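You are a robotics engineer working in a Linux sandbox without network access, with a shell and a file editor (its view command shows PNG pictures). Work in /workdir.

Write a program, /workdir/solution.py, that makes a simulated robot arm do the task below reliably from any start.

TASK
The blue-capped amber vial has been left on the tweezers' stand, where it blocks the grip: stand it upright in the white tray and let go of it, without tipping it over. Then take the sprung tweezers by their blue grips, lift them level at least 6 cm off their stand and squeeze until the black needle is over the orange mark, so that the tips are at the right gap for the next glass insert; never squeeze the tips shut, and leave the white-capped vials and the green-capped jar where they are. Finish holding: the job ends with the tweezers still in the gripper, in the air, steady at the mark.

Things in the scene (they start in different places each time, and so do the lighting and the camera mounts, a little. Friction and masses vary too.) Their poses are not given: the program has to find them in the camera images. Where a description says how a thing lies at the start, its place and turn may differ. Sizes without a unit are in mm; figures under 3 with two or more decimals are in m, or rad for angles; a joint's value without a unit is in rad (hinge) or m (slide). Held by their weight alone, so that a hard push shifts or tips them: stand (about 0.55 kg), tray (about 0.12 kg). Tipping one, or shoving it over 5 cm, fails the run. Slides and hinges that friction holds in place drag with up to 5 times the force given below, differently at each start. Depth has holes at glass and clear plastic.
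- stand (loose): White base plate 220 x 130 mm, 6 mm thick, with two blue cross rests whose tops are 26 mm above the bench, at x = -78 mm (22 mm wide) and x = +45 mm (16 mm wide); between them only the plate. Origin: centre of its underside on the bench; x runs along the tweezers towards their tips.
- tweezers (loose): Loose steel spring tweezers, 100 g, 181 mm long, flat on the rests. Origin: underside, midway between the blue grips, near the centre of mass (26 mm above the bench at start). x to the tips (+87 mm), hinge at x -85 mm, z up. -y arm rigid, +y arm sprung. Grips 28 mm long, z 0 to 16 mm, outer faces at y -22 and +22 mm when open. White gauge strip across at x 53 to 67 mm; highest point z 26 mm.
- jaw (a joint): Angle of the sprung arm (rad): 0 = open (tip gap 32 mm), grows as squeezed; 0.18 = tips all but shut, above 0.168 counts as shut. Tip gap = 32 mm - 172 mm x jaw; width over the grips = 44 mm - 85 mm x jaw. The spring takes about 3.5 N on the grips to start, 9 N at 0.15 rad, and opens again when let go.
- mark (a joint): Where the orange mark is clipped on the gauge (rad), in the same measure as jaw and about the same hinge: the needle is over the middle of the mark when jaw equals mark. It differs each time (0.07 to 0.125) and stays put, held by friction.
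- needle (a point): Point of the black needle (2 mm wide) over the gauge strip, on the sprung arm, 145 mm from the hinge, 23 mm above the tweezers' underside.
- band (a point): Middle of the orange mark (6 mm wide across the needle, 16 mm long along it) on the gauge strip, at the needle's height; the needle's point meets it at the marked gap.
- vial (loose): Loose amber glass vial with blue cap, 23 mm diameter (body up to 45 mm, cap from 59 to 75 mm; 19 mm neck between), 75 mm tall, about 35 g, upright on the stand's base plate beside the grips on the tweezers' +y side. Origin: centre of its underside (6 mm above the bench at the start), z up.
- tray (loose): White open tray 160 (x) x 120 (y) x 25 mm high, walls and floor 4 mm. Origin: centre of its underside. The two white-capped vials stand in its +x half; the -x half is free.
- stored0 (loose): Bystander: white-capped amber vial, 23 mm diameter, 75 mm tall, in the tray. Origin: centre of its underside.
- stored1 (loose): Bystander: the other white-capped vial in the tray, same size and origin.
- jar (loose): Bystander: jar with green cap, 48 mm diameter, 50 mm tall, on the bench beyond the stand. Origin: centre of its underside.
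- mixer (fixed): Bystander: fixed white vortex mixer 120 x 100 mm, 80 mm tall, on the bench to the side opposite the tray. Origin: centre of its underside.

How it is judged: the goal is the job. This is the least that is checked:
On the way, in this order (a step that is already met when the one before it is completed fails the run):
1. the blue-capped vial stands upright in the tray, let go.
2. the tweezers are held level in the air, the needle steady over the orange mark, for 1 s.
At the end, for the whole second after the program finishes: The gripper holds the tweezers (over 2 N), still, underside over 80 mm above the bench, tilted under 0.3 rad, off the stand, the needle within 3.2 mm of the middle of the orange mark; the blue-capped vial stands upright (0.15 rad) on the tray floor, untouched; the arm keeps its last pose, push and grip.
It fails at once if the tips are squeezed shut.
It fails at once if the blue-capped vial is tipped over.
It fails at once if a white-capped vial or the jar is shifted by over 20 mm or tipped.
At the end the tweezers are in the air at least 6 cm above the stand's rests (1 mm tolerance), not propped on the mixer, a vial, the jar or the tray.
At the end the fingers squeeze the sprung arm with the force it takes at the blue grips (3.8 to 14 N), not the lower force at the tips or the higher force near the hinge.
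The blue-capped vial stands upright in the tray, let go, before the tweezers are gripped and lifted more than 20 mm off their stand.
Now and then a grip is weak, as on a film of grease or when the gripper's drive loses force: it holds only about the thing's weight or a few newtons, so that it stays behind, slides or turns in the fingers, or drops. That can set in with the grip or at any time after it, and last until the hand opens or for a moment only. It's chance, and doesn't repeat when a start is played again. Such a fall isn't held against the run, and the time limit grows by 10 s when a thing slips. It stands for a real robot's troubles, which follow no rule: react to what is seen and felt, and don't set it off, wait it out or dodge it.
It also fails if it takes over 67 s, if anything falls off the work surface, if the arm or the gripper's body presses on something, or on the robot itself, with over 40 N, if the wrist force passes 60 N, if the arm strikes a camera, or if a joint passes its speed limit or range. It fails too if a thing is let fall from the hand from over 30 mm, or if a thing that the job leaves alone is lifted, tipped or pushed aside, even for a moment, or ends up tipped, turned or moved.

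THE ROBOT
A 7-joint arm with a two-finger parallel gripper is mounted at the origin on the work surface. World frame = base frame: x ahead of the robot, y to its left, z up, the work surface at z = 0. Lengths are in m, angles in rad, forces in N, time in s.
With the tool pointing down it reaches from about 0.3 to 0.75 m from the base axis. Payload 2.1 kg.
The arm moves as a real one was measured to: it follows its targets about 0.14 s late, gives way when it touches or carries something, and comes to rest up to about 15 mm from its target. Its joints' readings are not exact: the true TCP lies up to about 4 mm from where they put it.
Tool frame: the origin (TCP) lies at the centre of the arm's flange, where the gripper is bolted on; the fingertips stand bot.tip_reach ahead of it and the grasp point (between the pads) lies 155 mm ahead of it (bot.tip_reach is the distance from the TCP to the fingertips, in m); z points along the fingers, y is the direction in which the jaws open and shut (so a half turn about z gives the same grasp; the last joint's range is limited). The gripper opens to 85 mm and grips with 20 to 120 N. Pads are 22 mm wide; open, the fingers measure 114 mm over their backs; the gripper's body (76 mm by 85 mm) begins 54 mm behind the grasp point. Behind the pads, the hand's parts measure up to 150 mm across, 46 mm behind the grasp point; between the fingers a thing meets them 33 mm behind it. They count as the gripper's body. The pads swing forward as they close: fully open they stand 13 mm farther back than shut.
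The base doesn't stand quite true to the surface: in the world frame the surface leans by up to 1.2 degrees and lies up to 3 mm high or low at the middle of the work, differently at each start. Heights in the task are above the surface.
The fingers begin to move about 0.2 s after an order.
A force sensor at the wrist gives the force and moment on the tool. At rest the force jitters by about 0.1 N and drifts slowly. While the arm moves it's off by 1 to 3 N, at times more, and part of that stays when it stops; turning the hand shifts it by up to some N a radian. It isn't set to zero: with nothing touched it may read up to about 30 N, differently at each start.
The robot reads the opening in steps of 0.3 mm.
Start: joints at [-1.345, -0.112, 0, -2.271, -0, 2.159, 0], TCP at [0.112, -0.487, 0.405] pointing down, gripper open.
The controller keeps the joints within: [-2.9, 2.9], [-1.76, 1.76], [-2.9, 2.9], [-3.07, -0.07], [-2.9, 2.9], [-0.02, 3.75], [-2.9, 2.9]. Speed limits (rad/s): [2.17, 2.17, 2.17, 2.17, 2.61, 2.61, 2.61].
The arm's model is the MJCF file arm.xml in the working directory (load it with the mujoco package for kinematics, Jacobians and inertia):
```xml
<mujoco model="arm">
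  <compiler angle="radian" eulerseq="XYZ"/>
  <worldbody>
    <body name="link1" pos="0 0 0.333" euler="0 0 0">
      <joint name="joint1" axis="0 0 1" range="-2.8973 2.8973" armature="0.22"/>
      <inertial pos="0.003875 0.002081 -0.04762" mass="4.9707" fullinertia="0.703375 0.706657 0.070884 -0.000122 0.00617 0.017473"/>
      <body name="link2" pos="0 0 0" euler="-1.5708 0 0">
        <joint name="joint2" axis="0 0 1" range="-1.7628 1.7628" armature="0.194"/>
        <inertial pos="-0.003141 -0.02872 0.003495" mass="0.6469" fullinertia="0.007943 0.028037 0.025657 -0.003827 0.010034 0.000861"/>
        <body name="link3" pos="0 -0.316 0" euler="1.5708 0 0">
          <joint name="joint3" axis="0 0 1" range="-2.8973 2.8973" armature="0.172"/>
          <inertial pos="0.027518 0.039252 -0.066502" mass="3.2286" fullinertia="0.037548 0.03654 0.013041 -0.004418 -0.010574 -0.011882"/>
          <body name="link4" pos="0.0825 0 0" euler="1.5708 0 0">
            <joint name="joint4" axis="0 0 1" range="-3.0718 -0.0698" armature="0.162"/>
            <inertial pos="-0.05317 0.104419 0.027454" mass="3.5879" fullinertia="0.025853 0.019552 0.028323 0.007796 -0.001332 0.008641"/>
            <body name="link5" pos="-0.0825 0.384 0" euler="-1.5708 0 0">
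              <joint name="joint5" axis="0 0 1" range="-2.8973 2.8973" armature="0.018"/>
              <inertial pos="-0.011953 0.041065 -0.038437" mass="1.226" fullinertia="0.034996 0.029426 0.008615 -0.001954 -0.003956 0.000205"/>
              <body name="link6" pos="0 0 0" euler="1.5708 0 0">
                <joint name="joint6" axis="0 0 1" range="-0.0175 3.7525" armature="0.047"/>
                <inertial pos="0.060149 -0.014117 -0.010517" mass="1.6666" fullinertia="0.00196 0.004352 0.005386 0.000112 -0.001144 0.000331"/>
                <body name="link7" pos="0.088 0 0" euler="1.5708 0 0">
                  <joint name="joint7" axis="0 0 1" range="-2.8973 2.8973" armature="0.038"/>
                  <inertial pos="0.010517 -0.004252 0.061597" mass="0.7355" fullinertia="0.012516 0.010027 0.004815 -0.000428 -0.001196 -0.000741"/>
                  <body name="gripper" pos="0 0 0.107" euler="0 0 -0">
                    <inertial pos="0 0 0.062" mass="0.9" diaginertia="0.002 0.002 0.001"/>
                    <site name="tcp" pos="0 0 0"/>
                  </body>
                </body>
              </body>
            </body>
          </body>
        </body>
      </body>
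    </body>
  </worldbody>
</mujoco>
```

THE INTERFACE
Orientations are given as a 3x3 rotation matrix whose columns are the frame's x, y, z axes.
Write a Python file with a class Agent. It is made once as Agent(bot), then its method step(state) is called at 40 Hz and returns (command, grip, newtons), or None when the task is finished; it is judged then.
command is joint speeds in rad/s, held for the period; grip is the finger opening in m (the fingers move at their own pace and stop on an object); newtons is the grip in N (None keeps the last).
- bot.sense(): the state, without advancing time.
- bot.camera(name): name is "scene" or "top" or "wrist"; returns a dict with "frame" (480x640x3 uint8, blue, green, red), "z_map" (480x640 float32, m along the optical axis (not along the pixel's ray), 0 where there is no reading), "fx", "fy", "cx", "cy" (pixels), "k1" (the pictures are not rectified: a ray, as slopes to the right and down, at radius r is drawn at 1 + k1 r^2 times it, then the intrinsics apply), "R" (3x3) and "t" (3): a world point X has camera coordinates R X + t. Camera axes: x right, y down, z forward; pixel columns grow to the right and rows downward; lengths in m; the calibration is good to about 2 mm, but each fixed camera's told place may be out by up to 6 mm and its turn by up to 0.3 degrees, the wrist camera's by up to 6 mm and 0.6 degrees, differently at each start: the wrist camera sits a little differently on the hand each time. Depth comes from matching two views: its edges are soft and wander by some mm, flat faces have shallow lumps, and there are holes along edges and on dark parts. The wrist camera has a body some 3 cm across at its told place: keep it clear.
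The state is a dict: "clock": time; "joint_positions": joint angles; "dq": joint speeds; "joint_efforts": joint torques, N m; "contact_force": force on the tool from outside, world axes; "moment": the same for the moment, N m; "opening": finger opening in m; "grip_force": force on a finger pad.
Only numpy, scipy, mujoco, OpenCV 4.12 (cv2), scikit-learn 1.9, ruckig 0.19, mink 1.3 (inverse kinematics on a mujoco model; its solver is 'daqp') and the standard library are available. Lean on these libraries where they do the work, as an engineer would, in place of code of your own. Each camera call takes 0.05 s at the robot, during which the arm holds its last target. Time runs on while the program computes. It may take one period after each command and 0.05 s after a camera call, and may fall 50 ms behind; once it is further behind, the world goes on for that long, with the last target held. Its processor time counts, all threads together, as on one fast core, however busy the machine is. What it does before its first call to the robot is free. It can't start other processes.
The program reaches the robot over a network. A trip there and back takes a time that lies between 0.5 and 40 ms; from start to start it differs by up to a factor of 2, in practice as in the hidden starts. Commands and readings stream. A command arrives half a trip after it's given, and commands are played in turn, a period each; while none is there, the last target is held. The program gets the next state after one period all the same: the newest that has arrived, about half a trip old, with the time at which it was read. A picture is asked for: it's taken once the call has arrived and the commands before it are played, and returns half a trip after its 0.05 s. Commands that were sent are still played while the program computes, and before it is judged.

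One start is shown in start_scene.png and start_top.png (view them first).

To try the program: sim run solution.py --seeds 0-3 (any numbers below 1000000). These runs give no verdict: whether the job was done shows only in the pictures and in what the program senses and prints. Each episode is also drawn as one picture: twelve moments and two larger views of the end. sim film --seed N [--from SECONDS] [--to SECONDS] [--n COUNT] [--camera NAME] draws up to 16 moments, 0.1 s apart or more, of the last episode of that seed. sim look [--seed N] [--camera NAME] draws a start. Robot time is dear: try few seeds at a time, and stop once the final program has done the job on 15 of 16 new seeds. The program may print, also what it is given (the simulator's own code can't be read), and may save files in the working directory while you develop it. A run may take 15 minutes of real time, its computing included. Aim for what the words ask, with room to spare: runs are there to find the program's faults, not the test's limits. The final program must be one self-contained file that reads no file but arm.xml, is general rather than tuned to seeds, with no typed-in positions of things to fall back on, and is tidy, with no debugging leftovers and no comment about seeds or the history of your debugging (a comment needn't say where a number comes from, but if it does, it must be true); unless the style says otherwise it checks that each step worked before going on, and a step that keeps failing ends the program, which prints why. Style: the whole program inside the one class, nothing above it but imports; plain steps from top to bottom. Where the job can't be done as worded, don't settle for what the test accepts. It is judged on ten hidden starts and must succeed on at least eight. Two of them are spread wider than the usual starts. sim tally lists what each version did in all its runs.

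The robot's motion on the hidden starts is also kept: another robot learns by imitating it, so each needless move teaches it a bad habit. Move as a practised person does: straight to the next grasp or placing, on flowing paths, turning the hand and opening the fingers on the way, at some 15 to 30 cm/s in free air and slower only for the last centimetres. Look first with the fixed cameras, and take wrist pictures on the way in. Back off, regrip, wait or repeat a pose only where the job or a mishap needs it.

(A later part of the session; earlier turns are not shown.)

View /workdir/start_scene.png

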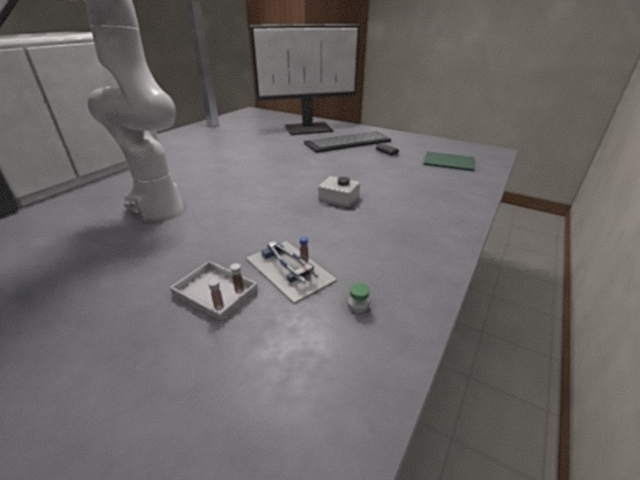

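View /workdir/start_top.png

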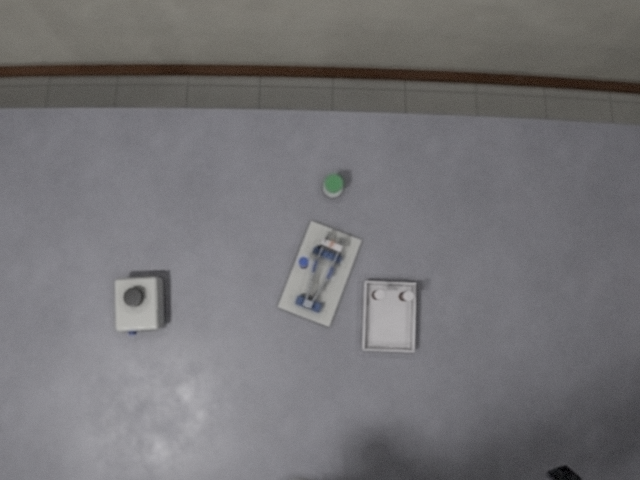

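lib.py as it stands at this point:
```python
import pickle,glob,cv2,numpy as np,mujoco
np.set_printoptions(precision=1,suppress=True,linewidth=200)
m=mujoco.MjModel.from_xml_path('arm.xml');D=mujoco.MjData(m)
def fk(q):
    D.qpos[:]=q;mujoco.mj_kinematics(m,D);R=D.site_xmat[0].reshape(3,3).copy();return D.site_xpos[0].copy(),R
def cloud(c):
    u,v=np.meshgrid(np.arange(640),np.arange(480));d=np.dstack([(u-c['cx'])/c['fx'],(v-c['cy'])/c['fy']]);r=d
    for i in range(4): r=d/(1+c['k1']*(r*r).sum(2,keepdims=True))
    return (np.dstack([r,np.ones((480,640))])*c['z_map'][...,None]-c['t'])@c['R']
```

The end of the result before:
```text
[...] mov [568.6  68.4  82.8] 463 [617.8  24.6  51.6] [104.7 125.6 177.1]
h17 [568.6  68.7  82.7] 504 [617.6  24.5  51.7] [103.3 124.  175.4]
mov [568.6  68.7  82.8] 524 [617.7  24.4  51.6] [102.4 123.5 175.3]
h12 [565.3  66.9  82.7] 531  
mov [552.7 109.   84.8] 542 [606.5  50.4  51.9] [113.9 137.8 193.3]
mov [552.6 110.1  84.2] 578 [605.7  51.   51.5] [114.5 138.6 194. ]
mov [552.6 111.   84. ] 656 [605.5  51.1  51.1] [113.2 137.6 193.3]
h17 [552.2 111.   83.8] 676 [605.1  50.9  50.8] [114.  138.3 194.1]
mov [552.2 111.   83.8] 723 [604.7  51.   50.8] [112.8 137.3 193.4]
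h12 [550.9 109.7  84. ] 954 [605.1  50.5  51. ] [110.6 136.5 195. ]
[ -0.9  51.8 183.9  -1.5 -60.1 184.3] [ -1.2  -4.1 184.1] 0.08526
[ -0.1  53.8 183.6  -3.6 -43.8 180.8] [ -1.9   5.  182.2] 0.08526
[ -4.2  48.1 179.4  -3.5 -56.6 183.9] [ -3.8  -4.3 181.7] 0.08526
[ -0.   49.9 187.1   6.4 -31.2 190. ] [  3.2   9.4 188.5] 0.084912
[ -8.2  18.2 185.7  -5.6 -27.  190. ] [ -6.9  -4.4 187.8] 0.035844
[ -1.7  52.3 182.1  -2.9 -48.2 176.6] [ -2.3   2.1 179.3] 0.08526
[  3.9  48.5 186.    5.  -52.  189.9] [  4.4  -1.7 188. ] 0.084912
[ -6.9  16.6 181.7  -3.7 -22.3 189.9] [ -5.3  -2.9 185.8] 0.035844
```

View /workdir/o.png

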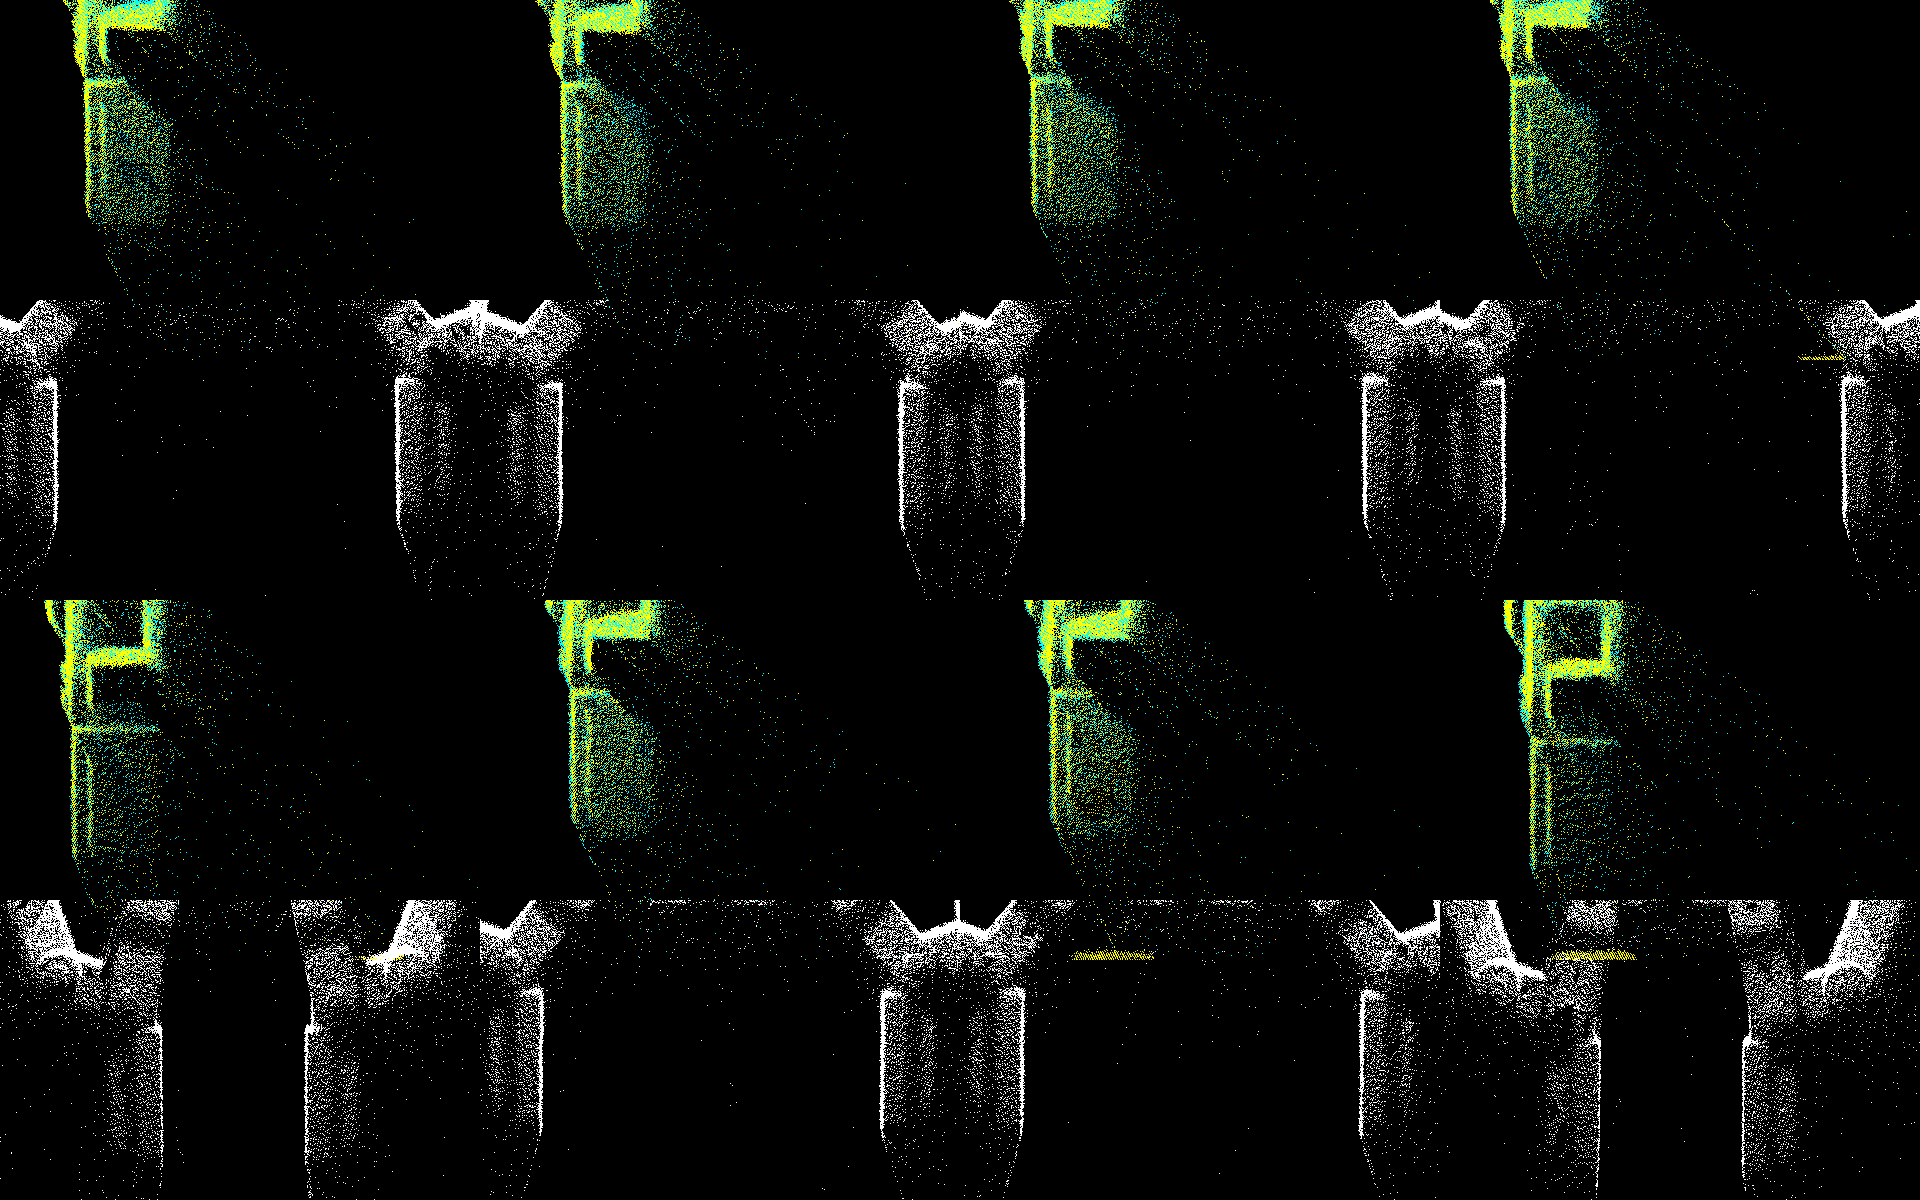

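```bash
cd /workdir; cat > c.py <<'E'
from lib import *
ims=[]
for f in sorted(glob.glob('d/ex*')):
    log,p=pickle.load(open(f,'rb'))
    for c in p[7:9]:
        P=cloud(c);fr=c['frame'].astype(float)
        o=(fr[...,2]>1.5*fr[...,0])&(fr[...,2]>140)&(c['z_map']>0);M=np.median(P[o],0)
        d=np.linalg.norm((P-M)[...,:2],axis=2);h=P[...,2]-M[2]
        b=(fr[...,0]>1.4*fr[...,2]+5)&(d>.04)&(d<.09)&(h>-.016)&(h<0)
        n,l,s,_=cv2.connectedComponentsWithStats(b.astype('u1'));k=np.argsort(-s[1:,4])[:2]+1
        G=[np.median(P[l==i],0) for i in k];O=(G[0]+G[1])/2;y=G[0]-G[1];print(s[k,4],np.linalg.norm(y)*1000,(M-O)*1000);y[2]=0;y/=np.linalg.norm(y);x=np.cross(y,[0,0,1])
        if x@(M-O)<0:x,y=-x,-y
        print((M-O)@x*1000,(M-O)@y*1000)
        xs,ys=np.meshgrid(np.arange(-100,100,.125),np.arange(-30,30,.125))
        W=O*[1,1,0]+(xs[...,None]*x+ys[...,None]*y)/1000+[0,0,M[2]];C=W@c['R'].T+c['t'];u=(C[...,0]/C[...,2]*c['fx']+c['cx']).astype('f4');v=(C[...,1]/C[...,2]*c['fy']+c['cy']).astype('f4')
        im=cv2.remap(c['frame'],u,v,cv2.INTER_CUBIC)
        for t in range(0,1600,80):im[:8,t]=0
        for t in range(0,480,80):im[t,-12:]=0
        ims.append(im)
        L=np.stack([(P-O)@x,(P-O)@y,h+.023],-1)*1000
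        for x0 in(-88,-80,-60,-40,-20,0,20,40,60,80):
            q=L[(abs(L[...,0]-x0)<2)&(abs(L[...,1])<27)&(L[...,2]>4)&(L[...,2]<30)]
            if len(q):print('  ',x0,np.percentile(q[:,1],[2,25,75,98]),np.percentile(q[:,2],[50,90]))
cv2.imwrite('o.png',np.vstack(ims))
E
python c.py
```

View /workdir/o.png

```text
[68 24] 39.637968826310896 [58.3 -3.2  8.4]
57.5411662596077 9.813242717853592
   -88 [-23.  -18.1  -7.4  -2.5] [10.  10.8]
   -80 [-21.2 -16.8  -6.2  -0.7] [10. 11.]
   -60 [-20.2 -19.    2.5   4.5] [8.5 9.8]
   -40 [-20.8 -19.2   7.9   9.9] [ 8.7 10. ]
   -20 [-21.1 -19.2  15.4  16.9] [ 9.6 10.9]
   0 [-21.4 -18.7  19.8  23.7] [13.8 15.1]
   20 [-17.  -14.9  23.1  26.1] [10.2 11.6]
   40 [-14.1 -11.7  24.3  26.8] [11.1 12.4]
   60 [-12.7  -4.9  13.3  25.9] [20.1 22.7]
   80 [-9.5 -6.8 -5.   8.4] [11.4 12.6]
[78 47] 38.62549489469116 [60.7 -3.4  8.6]
60.794611283619204 -0.7793244510624244
   -88 [-6.2 -1.7  8.4 13.2] [10. 11.]
   -80 [-6.6 -2.1  8.3 13.6] [10.2 11.2]
   -60 [-9.7 -8.  12.2 14.1] [8.5 9.5]
   -40 [-13.5 -11.7  14.9  17.3] [ 9.  10.1]
   -20 [-17.3 -16.1  16.5  18.5] [ 9.7 10.5]
   0 [-20.9 -18.2  19.7  23.4] [13.6 15.2]
   20 [-19.8 -18.1  19.6  22. ] [10.1 11.5]
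   40 [-20.7 -18.8  18.1  21.4] [10.3 12.2]
   60 [-23.2 -10.9  13.7  23.8] [19.9 23. ]
   80 [-21.5 -19.5  16.7  22.8] [11.8 15.5]
[131  99] 38.57202116412324 [ 57.4 -18.9   6.7]
60.32674479721316 3.4180555614503025
   -88 [-12.6  -7.7   3.2   8.8] [14.1 15.1]
   -80 [-12.3  -7.7   3.    8.9] [14.1 15. ]
   -60 [-13.1 -11.7   8.2  10.4] [11.4 12.7]
   -40 [-16.  -14.3  12.4  14.4] [11.3 12.6]
   -20 [-18.8 -17.2  15.   16.8] [11.4 12.7]
   0 [-20.7 -17.8  19.6  23.2] [15.8 17.3]
   20 [-18.5 -16.6  20.4  23. ] [11.4 13.3]
   40 [-18.3 -16.8  21.1  24.8] [11.2 12.9]
   60 [-19.3  -9.   13.8  25.5] [20.2 23.1]
   80 [-17.1 -15.1  20.4  22.3] [11.9 13.1]
[141 115] 38.575049814865366 [ 57.2 -19.1   6.8]
60.16285796427594 3.3018187465618523
   -88 [-12.9  -8.1   2.6   8.3] [13.9 14.9]
   -80 [-13.2  -8.1   3.5   9.6] [13.9 14.8]
   -60 [-13.7 -12.2   8.   10.5] [11.5 12.9]
   -40 [-16.4 -15.   11.   13. ] [11.2 12.8]
   -20 [-18.8 -16.7  15.3  17.7] [11.5 12.6]
   0 [-21.1 -18.6  19.3  22.8] [15.7 16.9]
   20 [-19.1 -17.   20.6  22.8] [11.4 13.1]
   40 [-19.1 -16.3  21.5  24.3] [11.4 13.1]
   60 [-20.1  -8.7  15.2  25.9] [20.1 23.4]
   80 [-16.3 -14.5  20.5  21.8] [11.2 13.3]
```

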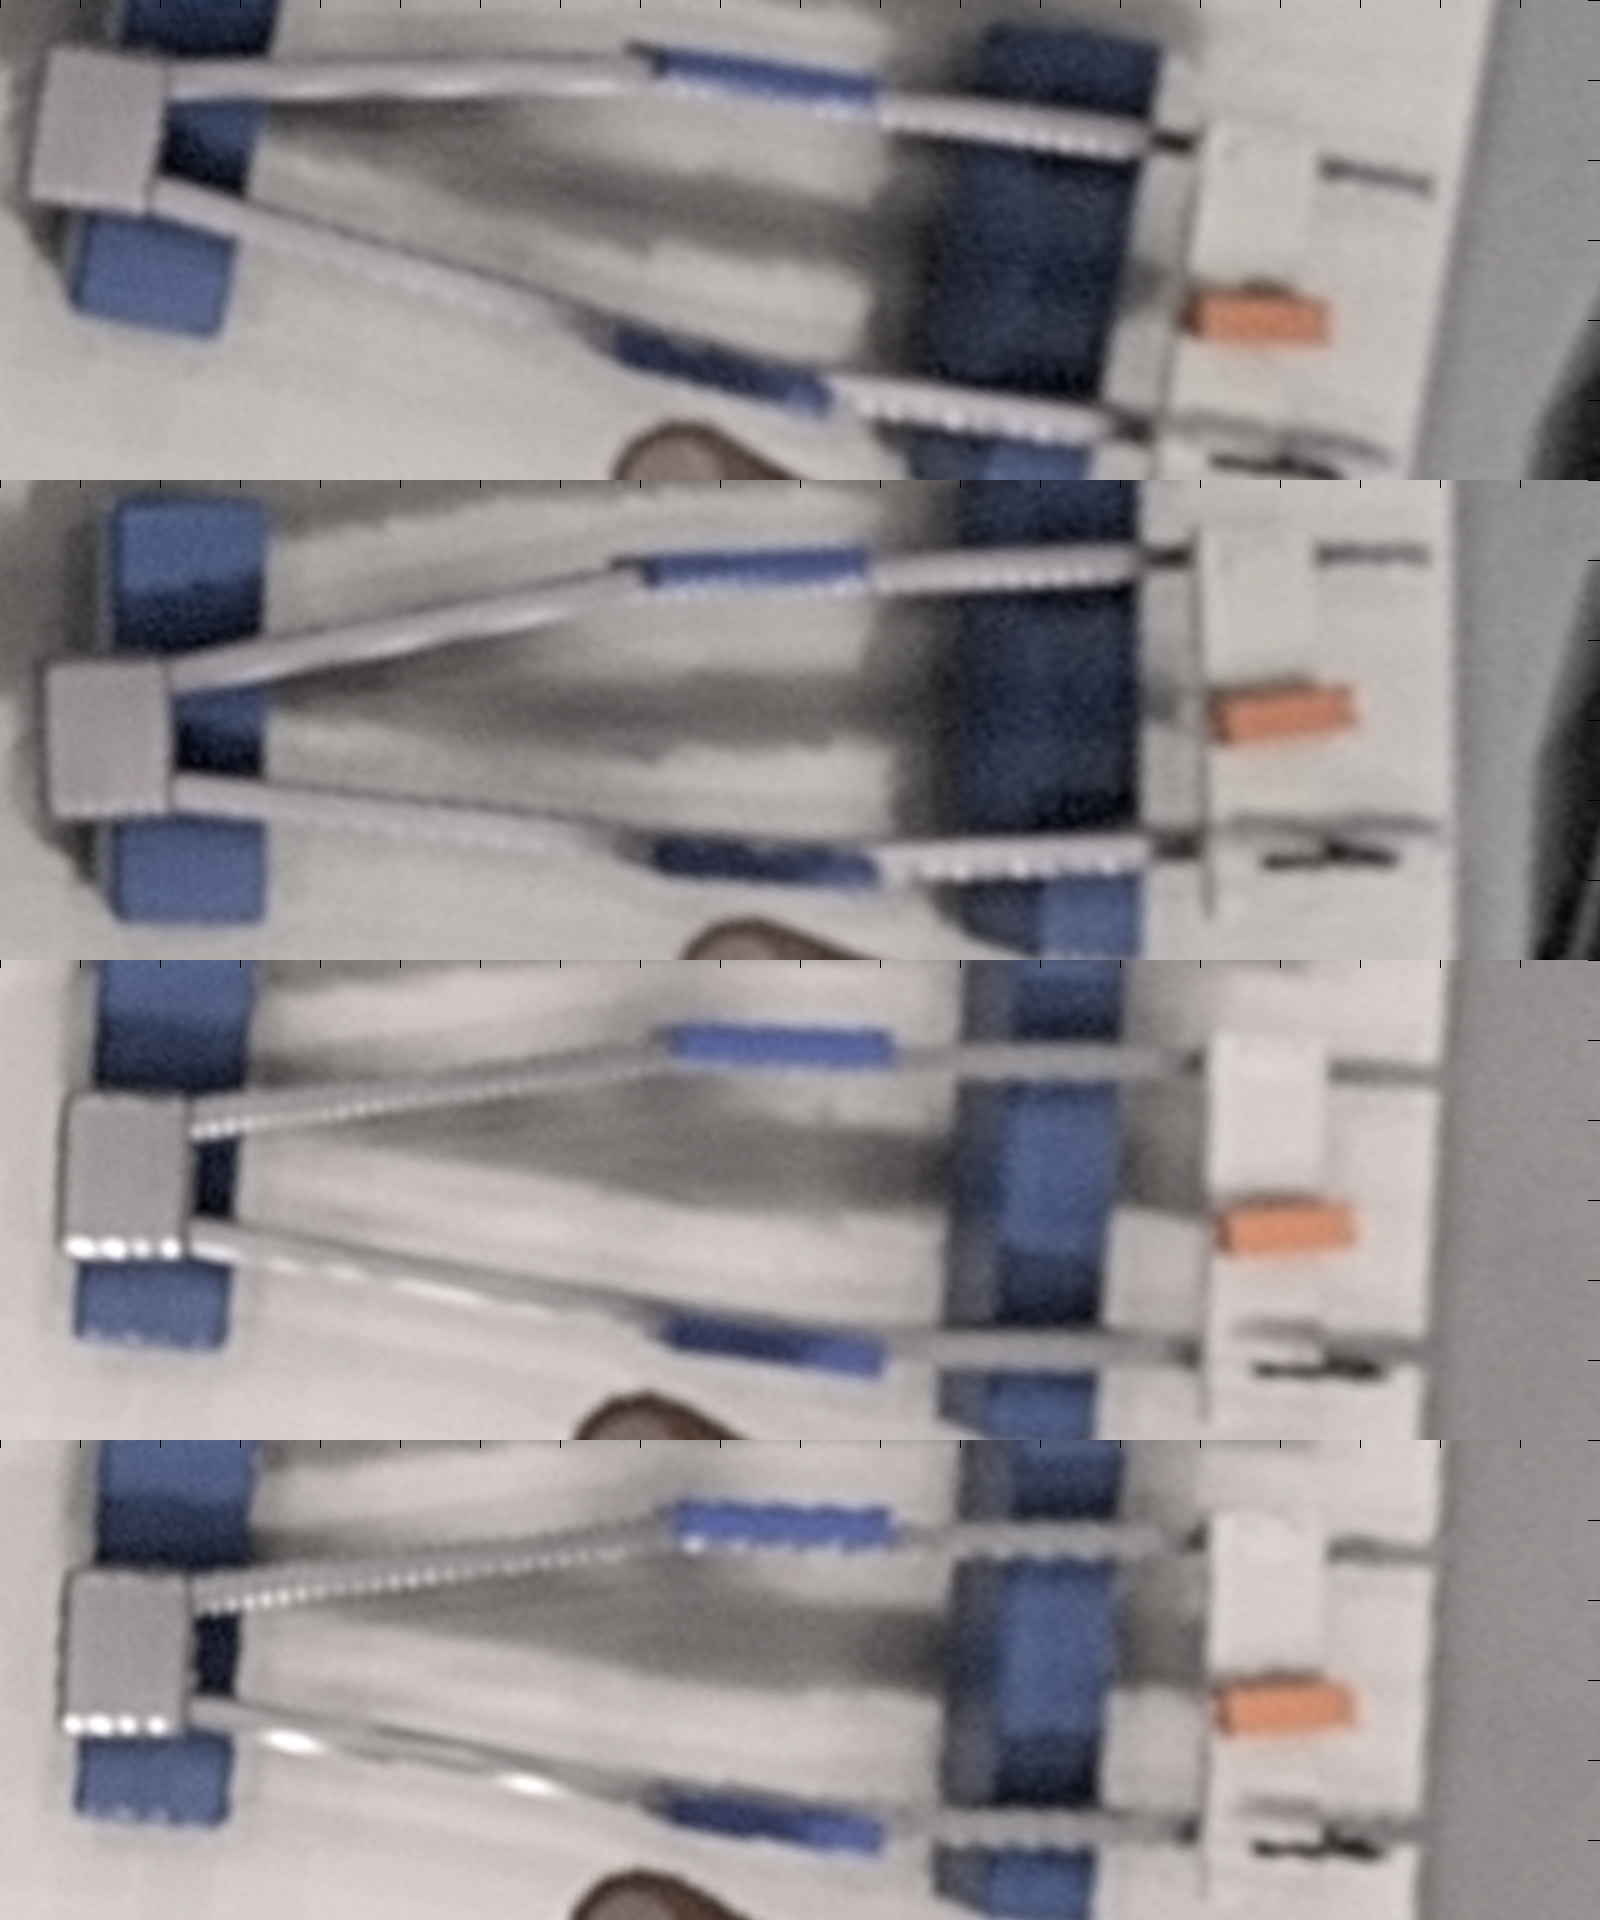

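```bash
cd /workdir; cat > solution.py <<'E'
from collections import deque
from types import SimpleNamespace

import cv2
import mink
import mujoco
import numpy as np
import ruckig
from scipy.spatial.transform import Rotation
from sklearn.cluster import DBSCAN


class Agent:
    """Stands the blue-capped vial in the tray, then holds the tweezers squeezed to the mark.

    The steps are generators that yield one command a period. A pose is (x, y, z, yaw, pitch,
    roll) of the hand frame: origin between the pads, y along the jaws' travel, z up the fingers.
    """

    PERIOD = 0.025
    ARM_LAG = 0.16
    GRASP_REACH = 0.155
    TOOL_TO_HAND = np.diag([1.0, -1.0, -1.0])
    UP = np.array([0.0, 0.0, 1.0, 0.0, 0.0, 0.0])
    TRAVEL_SPEED = 0.28
    GRIP_FORCE = 25.0
    TRIES = 4

    VIAL_HEIGHT = 0.075
    VIAL_WIDTH = 0.023
    CAP_ABOVE_GRASP = 0.007
    NEEDLE_RADIUS = 0.145
    LIGHT_JAW = 0.055
    LIFT = 0.085

    class Mishap(Exception):
        """A step did not work; the message says why."""

    def __init__(self, bot):
        self.bot = bot
        model = mujoco.MjModel.from_xml_path("arm.xml")
        self.target = mink.Configuration(model)
        self.measured = mink.Configuration(model)
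        self.tool_task = mink.FrameTask("tcp", "site", 1.0, 0.5)
        self.elbow_task = mink.PostureTask(model, cost=[0, 0, 0.1, 0, 0, 0, 0])
        self.elbow_task.set_target(np.zeros(7))
        self.limits = [mink.ConfigurationLimit(model, min_distance_from_limits=0.05),
                       mink.VelocityLimit(model, {f"joint{i}": 1.7 for i in range(1, 8)})]
        self.strokes = []
        self.history = deque(maxlen=40)
        self.trim = np.zeros(6)
        self.opening = 0.085
        self.rays = {}
        self.mount_error = np.zeros(3)
        self.steps = self.job()

    def step(self, state):
        self.state = state
        return next(self.steps, None)

    # ---- The job ----

    def job(self):
        self.target.update(self.state["joint_positions"])
        self.goal = self.hand_pose()
        try:
            self.survey()
            self.calibrate_wrist_camera()
            yield from self.retry(self.put_vial_in_tray)
            yield from self.retry(self.hold_tweezers_at_mark)
            print("Done: the vial is in the tray and the tweezers are held at the mark.")
        except self.Mishap as why:
            print(f"Stopped: {why}.")

    def retry(self, part):
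        for _ in range(self.TRIES):
            try:
                return (yield from part())
            except self.Mishap as why:
                print(f"{part.__name__}: {why}.")
                yield from self.halt()
        raise self.Mishap(f"{part.__name__} failed {self.TRIES} times")

    def put_vial_in_tray(self):
        # Come in over the vial and correct the aim with a wrist picture.
        self.opening = 0.055
        grasp = np.r_[self.cap, self.tweezers[3], 0, 0] - self.CAP_ABOVE_GRASP * self.UP
        yield from self.approach(grasp, 0.085)
        self.cap = self.find_cap(self.look("wrist"), self.cap)
        grasp[:3] = self.cap - [0, 0, self.CAP_ABOVE_GRASP]
        yield from self.close_in(grasp)

        # Grip it by the cap.
        yield from self.set_fingers(0.012)
        if abs(self.state["opening"] - self.VIAL_WIDTH) > 0.004:
            raise self.Mishap("the fingers missed the vial")

        # Carry it just clear of what is in the way.
        rise = self.clearance(self.cap, self.spot) - (self.cap[2] - self.VIAL_HEIGHT)
        yield from self.move(grasp + rise * self.UP, 0.2, leave=0.3 * rise)
        place = np.r_[self.spot, grasp[3:]] + (self.VIAL_HEIGHT - self.CAP_ABOVE_GRASP) * self.UP
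        yield from self.move(np.r_[place[:2], self.goal[2:]], self.TRAVEL_SPEED, leave=0.02)

        # Stand it on the tray's floor and let go.
        view = self.look("wrist")
        cap_in_hand = self.find_cap(view, view.hand_at + [0, 0, self.CAP_ABOVE_GRASP]) - view.hand_at
        place[2] = self.height_near(view, self.spot, 0.03, 50) + self.VIAL_HEIGHT - cap_in_hand[2]
        yield from self.set_down(place)
        self.cap = self.hand_pose()[:3] + cap_in_hand
        yield from self.set_fingers(0.07, enough=0.04)

        # Rise, and see that it stands.
        yield from self.move(self.goal + 0.07 * self.UP, 0.2, leave=0.02)
        self.cap = self.find_cap(self.look("wrist"), self.cap)

    def hold_tweezers_at_mark(self):
        # Come in over the tweezers. The gauge is read now, as the hand hides it from close by.
        self.opening = 0.07
        yield from self.approach(self.tweezers + 0.006 * self.UP, 0.11)
        view = self.look("wrist")
        self.tweezers, mark_at = self.find_tweezers(view)
        mark = self.read_gauge(view, mark_at)
        grasp = self.tweezers + 0.006 * self.UP
        yield from self.close_in(grasp)

        # Take them by the grips with a light squeeze.
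        yield from self.set_fingers(self.grip_width(self.LIGHT_JAW))
        if self.state["grip_force"] < 2.5:
            raise self.Mishap("the fingers missed the tweezers")

        # Lift them level and squeeze to the mark.
        yield from self.move(np.r_[grasp[:4], 0, 0] + self.LIFT * self.UP, 0.15, leave=0.01)
        yield from self.set_fingers(self.grip_width(mark))
        yield from self.wait(1.2)

    def grip_width(self, jaw):
        return 0.044 - 0.085 * jaw

    # ---- Moving ----

    def approach(self, grasp, height):
        """Travel to a height above a grasp and round the corner into the descent."""
        yield from self.move(grasp + height * self.UP, self.TRAVEL_SPEED, leave=0.03)
        self.start_stroke(grasp, 0.15, accel=0.35)
        yield from self.wait(0.25)

    def close_in(self, grasp):
        """Bend the descent towards the corrected grasp and finish it, unless the hand bumps."""
        force = self.state["contact_force"][2]
        self.start_stroke(grasp, 0.08, accel=0.35)
        while self.strokes:
            yield self.command()
            if self.state["contact_force"][2] - force > 12:
                raise self.Mishap("the hand bumped into something")

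    def set_down(self, place):
        """Lower the hand to a pose, creeping at the end until what it holds is felt to land."""
        yield from self.move(place + 0.006 * self.UP, 0.15, accel=0.5, leave=0.003)
        self.start_stroke(place - 0.015 * self.UP, 0.025)
        forces = deque([self.state["contact_force"][2]] * 16, maxlen=16)
        while self.strokes:
            yield self.command(trim=False)
            forces.append(self.state["contact_force"][2])
            if forces[-1] - np.median(forces) > 3.5:
                self.goal, self.strokes = self.reference(), []
                return
        raise self.Mishap("no landing was felt")

    def set_fingers(self, opening, enough=np.inf):
        """Order a finger opening and wait until the fingers rest or have opened far enough."""
        self.opening = opening
        yield from self.wait(0.25)
        recent = deque(maxlen=4)
        for _ in range(50):
            recent.append(self.state["opening"])
            if recent[-1] > enough or (len(recent) == 4 and np.ptp(recent) < 0.0004):
                return
            yield self.command()

    def move(self, goal, speed, accel=0.8, leave=0.0):
        """Go to a pose; return with a distance still left, so that the next stroke blends in."""
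        stroke = self.start_stroke(goal, speed, accel)
        while stroke.left * stroke.length > leave:
            yield self.command()

    def wait(self, seconds):
        for _ in range(round(seconds / self.PERIOD)):
            yield self.command()

    def halt(self):
        for pace in np.linspace(1, 0, 8) if self.strokes else ():
            yield self.command(pace=pace)
        self.goal, self.strokes = self.reference(), []

    def start_stroke(self, goal, speed, accel=0.8):
        """Add a straight, jerk-limited stroke from the last goal; running strokes add up."""
        shift = goal - self.goal
        length = max(np.linalg.norm(shift[:3]), 0.25 * np.linalg.norm(shift[3:]), 1e-6)
        wish = ruckig.InputParameter(1)
        wish.current_position, wish.target_position = [0.0], [length]
        wish.max_velocity, wish.max_acceleration, wish.max_jerk = [speed], [accel], [7 * accel]
        profile = ruckig.Trajectory(1)
        ruckig.Ruckig(1).calculate(wish, profile)
        self.goal = goal.copy()
        self.strokes.append(SimpleNamespace(shift=shift, length=length, profile=profile,
                                            time=0.0, left=1.0))
        return self.strokes[-1]

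    def reference(self):
        return self.goal - sum(stroke.left * stroke.shift for stroke in self.strokes)

    def command(self, trim=True, pace=1.0):
        """One period's command. While it moves, a slow trim makes up for the arm's friction."""
        if self.strokes and trim and self.history:
            times, poses = zip(*self.history)
            due = [np.interp(self.state["clock"] - self.ARM_LAG, times, axis)
                   for axis in np.transpose(poses)]
            bound = np.repeat([0.012, 0.04], 3)
            self.trim = np.clip(self.trim + 3.0 * self.PERIOD * (due - self.hand_pose()),
                                -bound, bound)
        for stroke in self.strokes:
            stroke.time += pace * self.PERIOD
            done = stroke.time >= stroke.profile.duration
            stroke.left = 0 if done else 1 - stroke.profile.at_time(stroke.time)[0][0] / stroke.length
        self.strokes = [stroke for stroke in self.strokes if stroke.left > 0]
        self.history.append((self.state["clock"], self.reference()))

        pose = self.reference() + self.trim
        tool = self.axes(pose) @ self.TOOL_TO_HAND
        self.tool_task.set_target(mink.SE3.from_rotation_and_translation(
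            mink.SO3.from_matrix(tool), pose[:3] - self.GRASP_REACH * tool[:, 2]))
        speeds = mink.solve_ik(self.target, [self.tool_task, self.elbow_task], self.PERIOD,
                               "daqp", 1e-6, limits=self.limits)
        self.target.integrate_inplace(speeds, self.PERIOD)
        return speeds, self.opening, self.GRIP_FORCE

    def hand_pose(self):
        self.measured.update(self.state["joint_positions"])
        tcp = self.measured.get_transform_frame_to_world("tcp", "site")
        tool = tcp.rotation().as_matrix()
        angles = Rotation.from_matrix(tool @ self.TOOL_TO_HAND).as_euler("ZYX")
        return np.r_[tcp.translation() + self.GRASP_REACH * tool[:, 2], angles]

    def axes(self, pose):
        return Rotation.from_euler("ZYX", pose[3:]).as_matrix()

    # ---- Seeing ----

    def look(self, camera):
        """A picture with the world point of each pixel (NaN without depth) and colour masks."""
        shot = self.bot.camera(camera)
        if camera not in self.rays:
            columns, rows = np.meshgrid(np.arange(640), np.arange(480))
            drawn = np.dstack([(columns - shot["cx"]) / shot["fx"], (rows - shot["cy"]) / shot["fy"]])
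            slopes = drawn
            for _ in range(4):
                slopes = drawn / (1 + shot["k1"] * (slopes ** 2).sum(2, keepdims=True))
            self.rays[camera] = np.dstack([slopes, np.ones((480, 640))]).astype(np.float32)
        view = SimpleNamespace(shot=shot, eye=-shot["R"].T @ shot["t"])
        if camera == "wrist" and hasattr(self, "hand_in_camera"):
            view.hand_axes = shot["R"].T @ self.hand_in_camera[0]
            view.hand_at = view.eye + shot["R"].T @ self.hand_in_camera[1]
            view.eye = view.eye - view.hand_axes @ self.mount_error
        depth = np.where(shot["z_map"] > 0, shot["z_map"], np.float32("nan"))
        view.points = cv2.transform(self.rays[camera] * depth[..., None], np.c_[shot["R"].T, view.eye])
        blue, green, red = cv2.split(shot["frame"].astype(np.float32))
        view.blue = (blue > 1.3 * red + 5) & (blue > 1.15 * green)
        view.orange = (red > 1.35 * blue + 10) & (red > 1.2 * green)
        return view

    def clusters(self, points, gap, least):
        """The groups of points that a gap sets apart, largest first."""
        if len(points) < least:
            return []
        labels = DBSCAN(gap, min_samples=4).fit_predict(points)
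        groups = [points[labels == label] for label in range(labels.max() + 1)]
        return sorted((group for group in groups if len(group) >= least), key=len, reverse=True)

    def outline(self, points):
        """Centre, long direction and (long, short) size of the rectangle around some points."""
        corners = cv2.boxPoints(cv2.minAreaRect(points[:, :2].astype(np.float32)))
        short, long = sorted(np.diff(corners[:3], axis=0), key=np.linalg.norm)
        size = np.linalg.norm([long, short], axis=1)
        return corners.mean(0), long / max(size[0], 1e-6), size

    def survey(self):
        """Find the bench, the vial, the tweezers and a free spot in the tray from the top camera."""
        view = self.look("top")
        x, y, z = np.moveaxis(view.points, 2, 0)
        reachable = (x > 0.25) & (x < 0.85) & (abs(y) < 0.6) & (abs(z) < 0.13)
        points, blue = view.points[reachable].astype(float), view.blue[reachable]

        sample = points[::20]
        basis = np.c_[sample[:, :2], np.ones(len(sample))]
        self.bench = np.array([0, 0, np.median(sample[:, 2])])
        for band in (0.015, 0.008, 0.004):
            flat = abs(sample[:, 2] - basis @ self.bench) < band
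            self.bench = np.linalg.lstsq(basis[flat], sample[flat, 2], rcond=None)[0]
        height = points[:, 2] - points[:, :2] @ self.bench[:2] - self.bench[2]

        caps = self.clusters(points[blue & (height > 0.06)], 0.008, 15)
        if not caps:
            raise self.Mishap("no blue-capped vial is in sight")
        self.cap = self.on_bench(np.median(caps[0], axis=0), 0.006 + self.VIAL_HEIGHT)
        not_vial = np.linalg.norm(points[:, :2] - self.cap[:2], axis=1) > 0.022
        self.obstacles = points[not_vial & (height > 0.014)]

        flattened = np.c_[points[:, :2], height]
        low = self.clusters(flattened[not_vial & (height > 0.014) & (height < 0.058)] * [1, 1, 0.01],
                            0.007, 100)
        low = [group * [1, 1, 100] for group in low]
        if len(low) < 2:
            raise self.Mishap("the tray and the tweezers are not both in sight")

        # The tweezers are the thing beside the vial; they are wider at the tips' end.
        tweezers = low.pop(np.argmin([np.linalg.norm(group.mean(0)[:2] - self.cap[:2]) for group in low]))
        centre, along, size = self.outline(tweezers)
        arms = tweezers[tweezers[:, 2] > 0.033, :2] - centre
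        if size[0] < 0.13 or len(arms) < 20:
            raise self.Mishap("no tweezers lie beside the vial")
        along *= np.sign(np.cov(arms @ along, abs(arms @ [-along[1], along[0]]))[0, 1])
        origin = centre + (0.094 - size[0] / 2) * along
        self.tweezers = np.r_[self.on_bench(origin, 0.026), np.arctan2(along[1], along[0]), 0, 0]

        # The tray is known by its rim; its free half is the one without the tall white caps.
        centre, along, size = min(map(self.outline, low),
                                  key=lambda box: np.linalg.norm(box[2] - [0.16, 0.12]))
        if np.linalg.norm(size - [0.16, 0.12]) > 0.03:
            raise self.Mishap("no tray is in sight")
        tall = points[height > 0.06, :2] - centre
        along *= np.sign(np.sum(tall[np.linalg.norm(tall, axis=1) < 0.08] @ along))
        self.spot = self.on_bench(centre - 0.032 * along, 0.004)

    def on_bench(self, point, height):
        return np.r_[point[:2], self.bench @ np.r_[point[:2], 1] + height]

    def clearance(self, start, end):
        """The level at which the vial's underside passes safely from one place to another."""
        path = (end - start)[:2]
        offsets = self.obstacles[:, :2] - start[:2]
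        share = np.clip(offsets @ path / (path @ path), 0, 1)
        in_way = np.linalg.norm(offsets - share[:, None] * path, axis=1) < 0.035
        return np.max(self.obstacles[in_way, 2], initial=end[2] + 0.021) + 0.02

    def calibrate_wrist_camera(self):
        """Measure how far the camera sits from its told place, by where it sees the open pads."""
        view = self.look("wrist")
        hand = self.hand_pose()
        axes = self.axes(hand)
        self.hand_in_camera = view.shot["R"] @ axes, view.shot["R"] @ (hand[:3] - view.eye)
        points = (view.points[view.shot["z_map"] < 0.2] - hand[:3]) @ axes
        pads = points[(abs(points[:, 2] - 0.014) < 0.011) & (abs(points[:, 0]) < 0.025)]
        if len(pads) < 300:
            raise self.Mishap("the wrist camera does not see the fingers")
        front = self.commonest(pads[:, 0])
        inner = pads[pads[:, 0] > front + 0.006, 1]
        middle = (self.commonest(inner[inner > 0]) + self.commonest(inner[inner < 0])) / 2
        heel = points[(abs(abs(points[:, 1] - middle) - 0.046) < 0.002) & (points[:, 2] > 0.02)
                      & (abs(points[:, 0] - front - 0.005) < 0.003) & (points[:, 2] < 0.042)]
        self.mount_error = np.array([front + 0.011, middle, self.commonest(heel[:, 2]) - 0.032])

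    def commonest(self, values):
        """The middle of the most crowded millimetre among some lengths."""
        values = np.sort(values)
        ends = np.searchsorted(values, values + 0.001)
        start = np.argmax(ends - np.arange(len(values)))
        return values[start:ends[start]].mean()

    def height_near(self, view, place, radius, percentile):
        points = view.points[::2, ::2].reshape(-1, 3)
        near = np.hypot(*(points[:, :2] - place[:2]).T) < radius
        heights = points[near & (abs(points[:, 2] - place[2]) < 0.02), 2]
        return np.percentile(heights, percentile) if len(heights) > 20 else place[2]

    def find_cap(self, view, expected):
        """The middle of the blue cap's top face."""
        points = view.points[view.blue]
        points = points[(np.hypot(*(points - expected)[:, :2].T) < 0.04)
                        & (abs(points[:, 2] - expected[2]) < 0.02)]
        if len(points) < 100:
            raise self.Mishap("the blue cap is not where it should be")
        top = points[abs(points[:, 2] - self.commonest(points[:, 2])) < 0.0015]
        return np.r_[np.percentile(top[:, :2], [3, 97], axis=0).mean(0), np.median(top[:, 2])]

    def find_tweezers(self, view):
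        """The tweezers' pose, from their mark, grips and hinge block, and the mark's middle."""
        orange = view.points[view.orange]
        marks = self.clusters(orange[np.linalg.norm(orange - self.tweezers[:3], axis=1) < 0.12], 0.002, 40)
        if not marks:
            raise self.Mishap("the orange mark is not in sight")
        mark = np.median(marks[0], axis=0)

        blue = view.points[view.blue]
        blue = blue[(abs(np.linalg.norm(blue - mark, axis=1) - 0.064) < 0.018)
                    & (blue[:, 2] > mark[2] - 0.018)]
        grips = [np.median(group, axis=0) for group in self.clusters(blue, 0.004, 20)[:2]]
        if len(grips) < 2 or abs(np.linalg.norm(grips[0] - grips[1]) - 0.04) < 0:
            raise self.Mishap("the blue grips are not in sight")
        middle = np.mean(grips, axis=0)

        points = view.points.reshape(-1, 3)
        guess = middle + 0.086 * (middle - mark) * [1, 1, 0] / np.linalg.norm(middle - mark)
        points = points[(abs(points[:, 0] - guess[0]) < 0.03) & (abs(points[:, 1] - guess[1]) < 0.03)]
        block = points[abs(np.linalg.norm(points - mark, axis=1) - 0.147) < 0.006]
        block = block[abs(block[:, 2] - middle[2]) < 0.025]
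        if len(block) < 100:
            raise self.Mishap("the tweezers' hinge is not in sight")
        hinge = np.median(block[block[:, 2] > np.percentile(block[:, 2], 90) - 0.004], axis=0)

        along = middle - hinge
        pose = np.r_[0, 0, 0, np.arctan2(along[1], along[0]), 0, 0]
        along /= np.linalg.norm(along)
        pose[:3] = middle + ((mark - middle) @ along - 0.06) * along - [0, 0, 0.015]
        return pose, mark

    def read_gauge(self, view, mark_at):
        """The mark's angle, from its distance to the needle of the open tweezers."""
        step = 0.0002
        across = np.arange(-0.006, 0.023, step)
        grid = np.stack(np.meshgrid(np.arange(-0.004, 0.0061, 0.0005), across, [0], indexing="ij"), -1)
        shot = view.shot
        seen = (mark_at + grid[:, :, 0] @ self.axes(self.tweezers).T - view.eye) @ shot["R"].T
        slopes = seen[..., :2] / seen[..., 2:]
        slopes *= 1 + shot["k1"] * (slopes ** 2).sum(2, keepdims=True)
        pixels = (slopes * [shot["fx"], shot["fy"]] + [shot["cx"], shot["cy"]]).astype(np.float32)
        strip = cv2.remap(shot["frame"], pixels, None, cv2.INTER_CUBIC).astype(float)

        redness = (strip[:17, :, 2] - strip[:17, :, 0]).mean(0)
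        redness = np.clip(redness - (redness.max() + np.median(redness)) / 2, 0, None)
        mark = np.average(across, weights=redness)

        light = strip[9:].mean((0, 2))
        darkness = np.minimum(np.roll(light, 9), np.roll(light, -9)) - light
        darkness[abs(across - mark - 0.0142) > 0.0058] = 0
        if darkness.max() < 10:
            raise self.Mishap("the needle is not in sight")
        near = abs(across - across[darkness.argmax()]) < 0.001
        needle = np.average(across[near], weights=np.clip(darkness[near], 0, None))
        return (needle - mark) / self.NEEDLE_RADIUS
E
cat > off.py <<'E'
from lib import *
import solution,time
np.set_printoptions(precision=4)
class B:
    def camera(s,n):return s.c[n]
for f in sorted(glob.glob('d/ex*'))+sorted(glob.glob('d/cap*')):
    d=pickle.load(open(f,'rb'));b=B();a=solution.Agent(b)
    if 'ex' in f: log,p=d;b.c={'top':p[0],'wrist':p[2]};a.state=log[0][0]
    else: b.c=d;a.state=d['st'];p=[]
    t=time.process_time();a.survey();t1=time.process_time();a.calibrate_wrist_camera();print(f,t1-t,time.process_time()-t1,a.cap,a.tweezers,a.spot,a.mount_error)
    for c in p[4:10]:
        b.c['wrist']=c;t=time.process_time();v=a.look('wrist');t1=time.process_time()
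        try:
            cap=a.find_cap(v,a.cap);a.tweezers,mk=a.find_tweezers(v);print('  ',cap,a.tweezers[:4],a.read_gauge(v,mk),t1-t,time.process_time()-t1)
        except a.Mishap as e:print(e)
E
python off.py
```

```text
d/ex0_2230.pk 0.21862987799999978 0.08636010000000027 [0.5698 0.0645 0.0804] [ 0.5556  0.0276  0.025  -0.1038  0.      0.    ] [ 0.633  -0.2638  0.0037] [-0.0005  0.0016  0.0031]
the blue cap is not where it should be
the orange mark is not in sight
   [0.5697 0.0666 0.0797] [0.5531 0.0364 0.0422 0.0172] 0.12345914490485395 0.00969778500000018 0.03826221799999985
   [0.5697 0.0671 0.0796] [0.5535 0.0366 0.0423 0.0222] 0.12198443812781716 0.009923434999999703 0.03911180600000019
   [0.57   0.0671 0.0797] [0.5532 0.0366 0.0421 0.0209] 0.12268687823223737 0.01540736900000006 0.040747919999999827
the orange mark is not in sight
d/ex1_2229.pk 0.12348453000000026 0.07589750899999981 [0.5513 0.1078 0.0877] [ 0.5471  0.07    0.0322 -0.3128  0.      0.    ] [ 0.6374 -0.2657  0.0059] [ 0.0042  0.002  -0.0005]
   [0.5484 0.1092 0.0852] [ 0.5405  0.0768  0.0489 -0.2494] 0.13048823473429352 0.010218442999999855 0.030425949000000063
the needle is not in sight
   [0.5482 0.11   0.0845] [ 0.5406  0.0784  0.0482 -0.2434] 0.12050846791558226 0.015161729999999984 0.03432306799999996
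   [0.5479 0.1098 0.0843] [ 0.5405  0.0783  0.0481 -0.2495] 0.11869880814589483 0.015073890999999673 0.03900928500000056
   [0.548  0.1097 0.0843] [ 0.5405  0.0781  0.0479 -0.2486] 0.11889657275503349 0.016291865999999544 0.03731807100000051
   [0.5473 0.1093 0.0844] [ 0.5403  0.0772  0.0481 -0.2557] 0.11940120978646623 0.006816901999999736 0.018602261999999925
d/cap0_908.pk 0.1018931580000002 0.08777465599999967 [0.6055 0.0604 0.0834] [ 0.644   0.0817  0.0286 -0.3618  0.      0.    ] [ 0.4696 -0.2626  0.0025] [0.003  0.0033 0.0023]
d/cap1_909.pk 0.2564464769999999 0.07448449199999985 [0.5349 0.0839 0.0802] [0.5321 0.0416 0.0251 0.1204 0.     0.    ] [ 0.5074 -0.2079  0.0028] [ 0.0021 -0.0027  0.0015]
```

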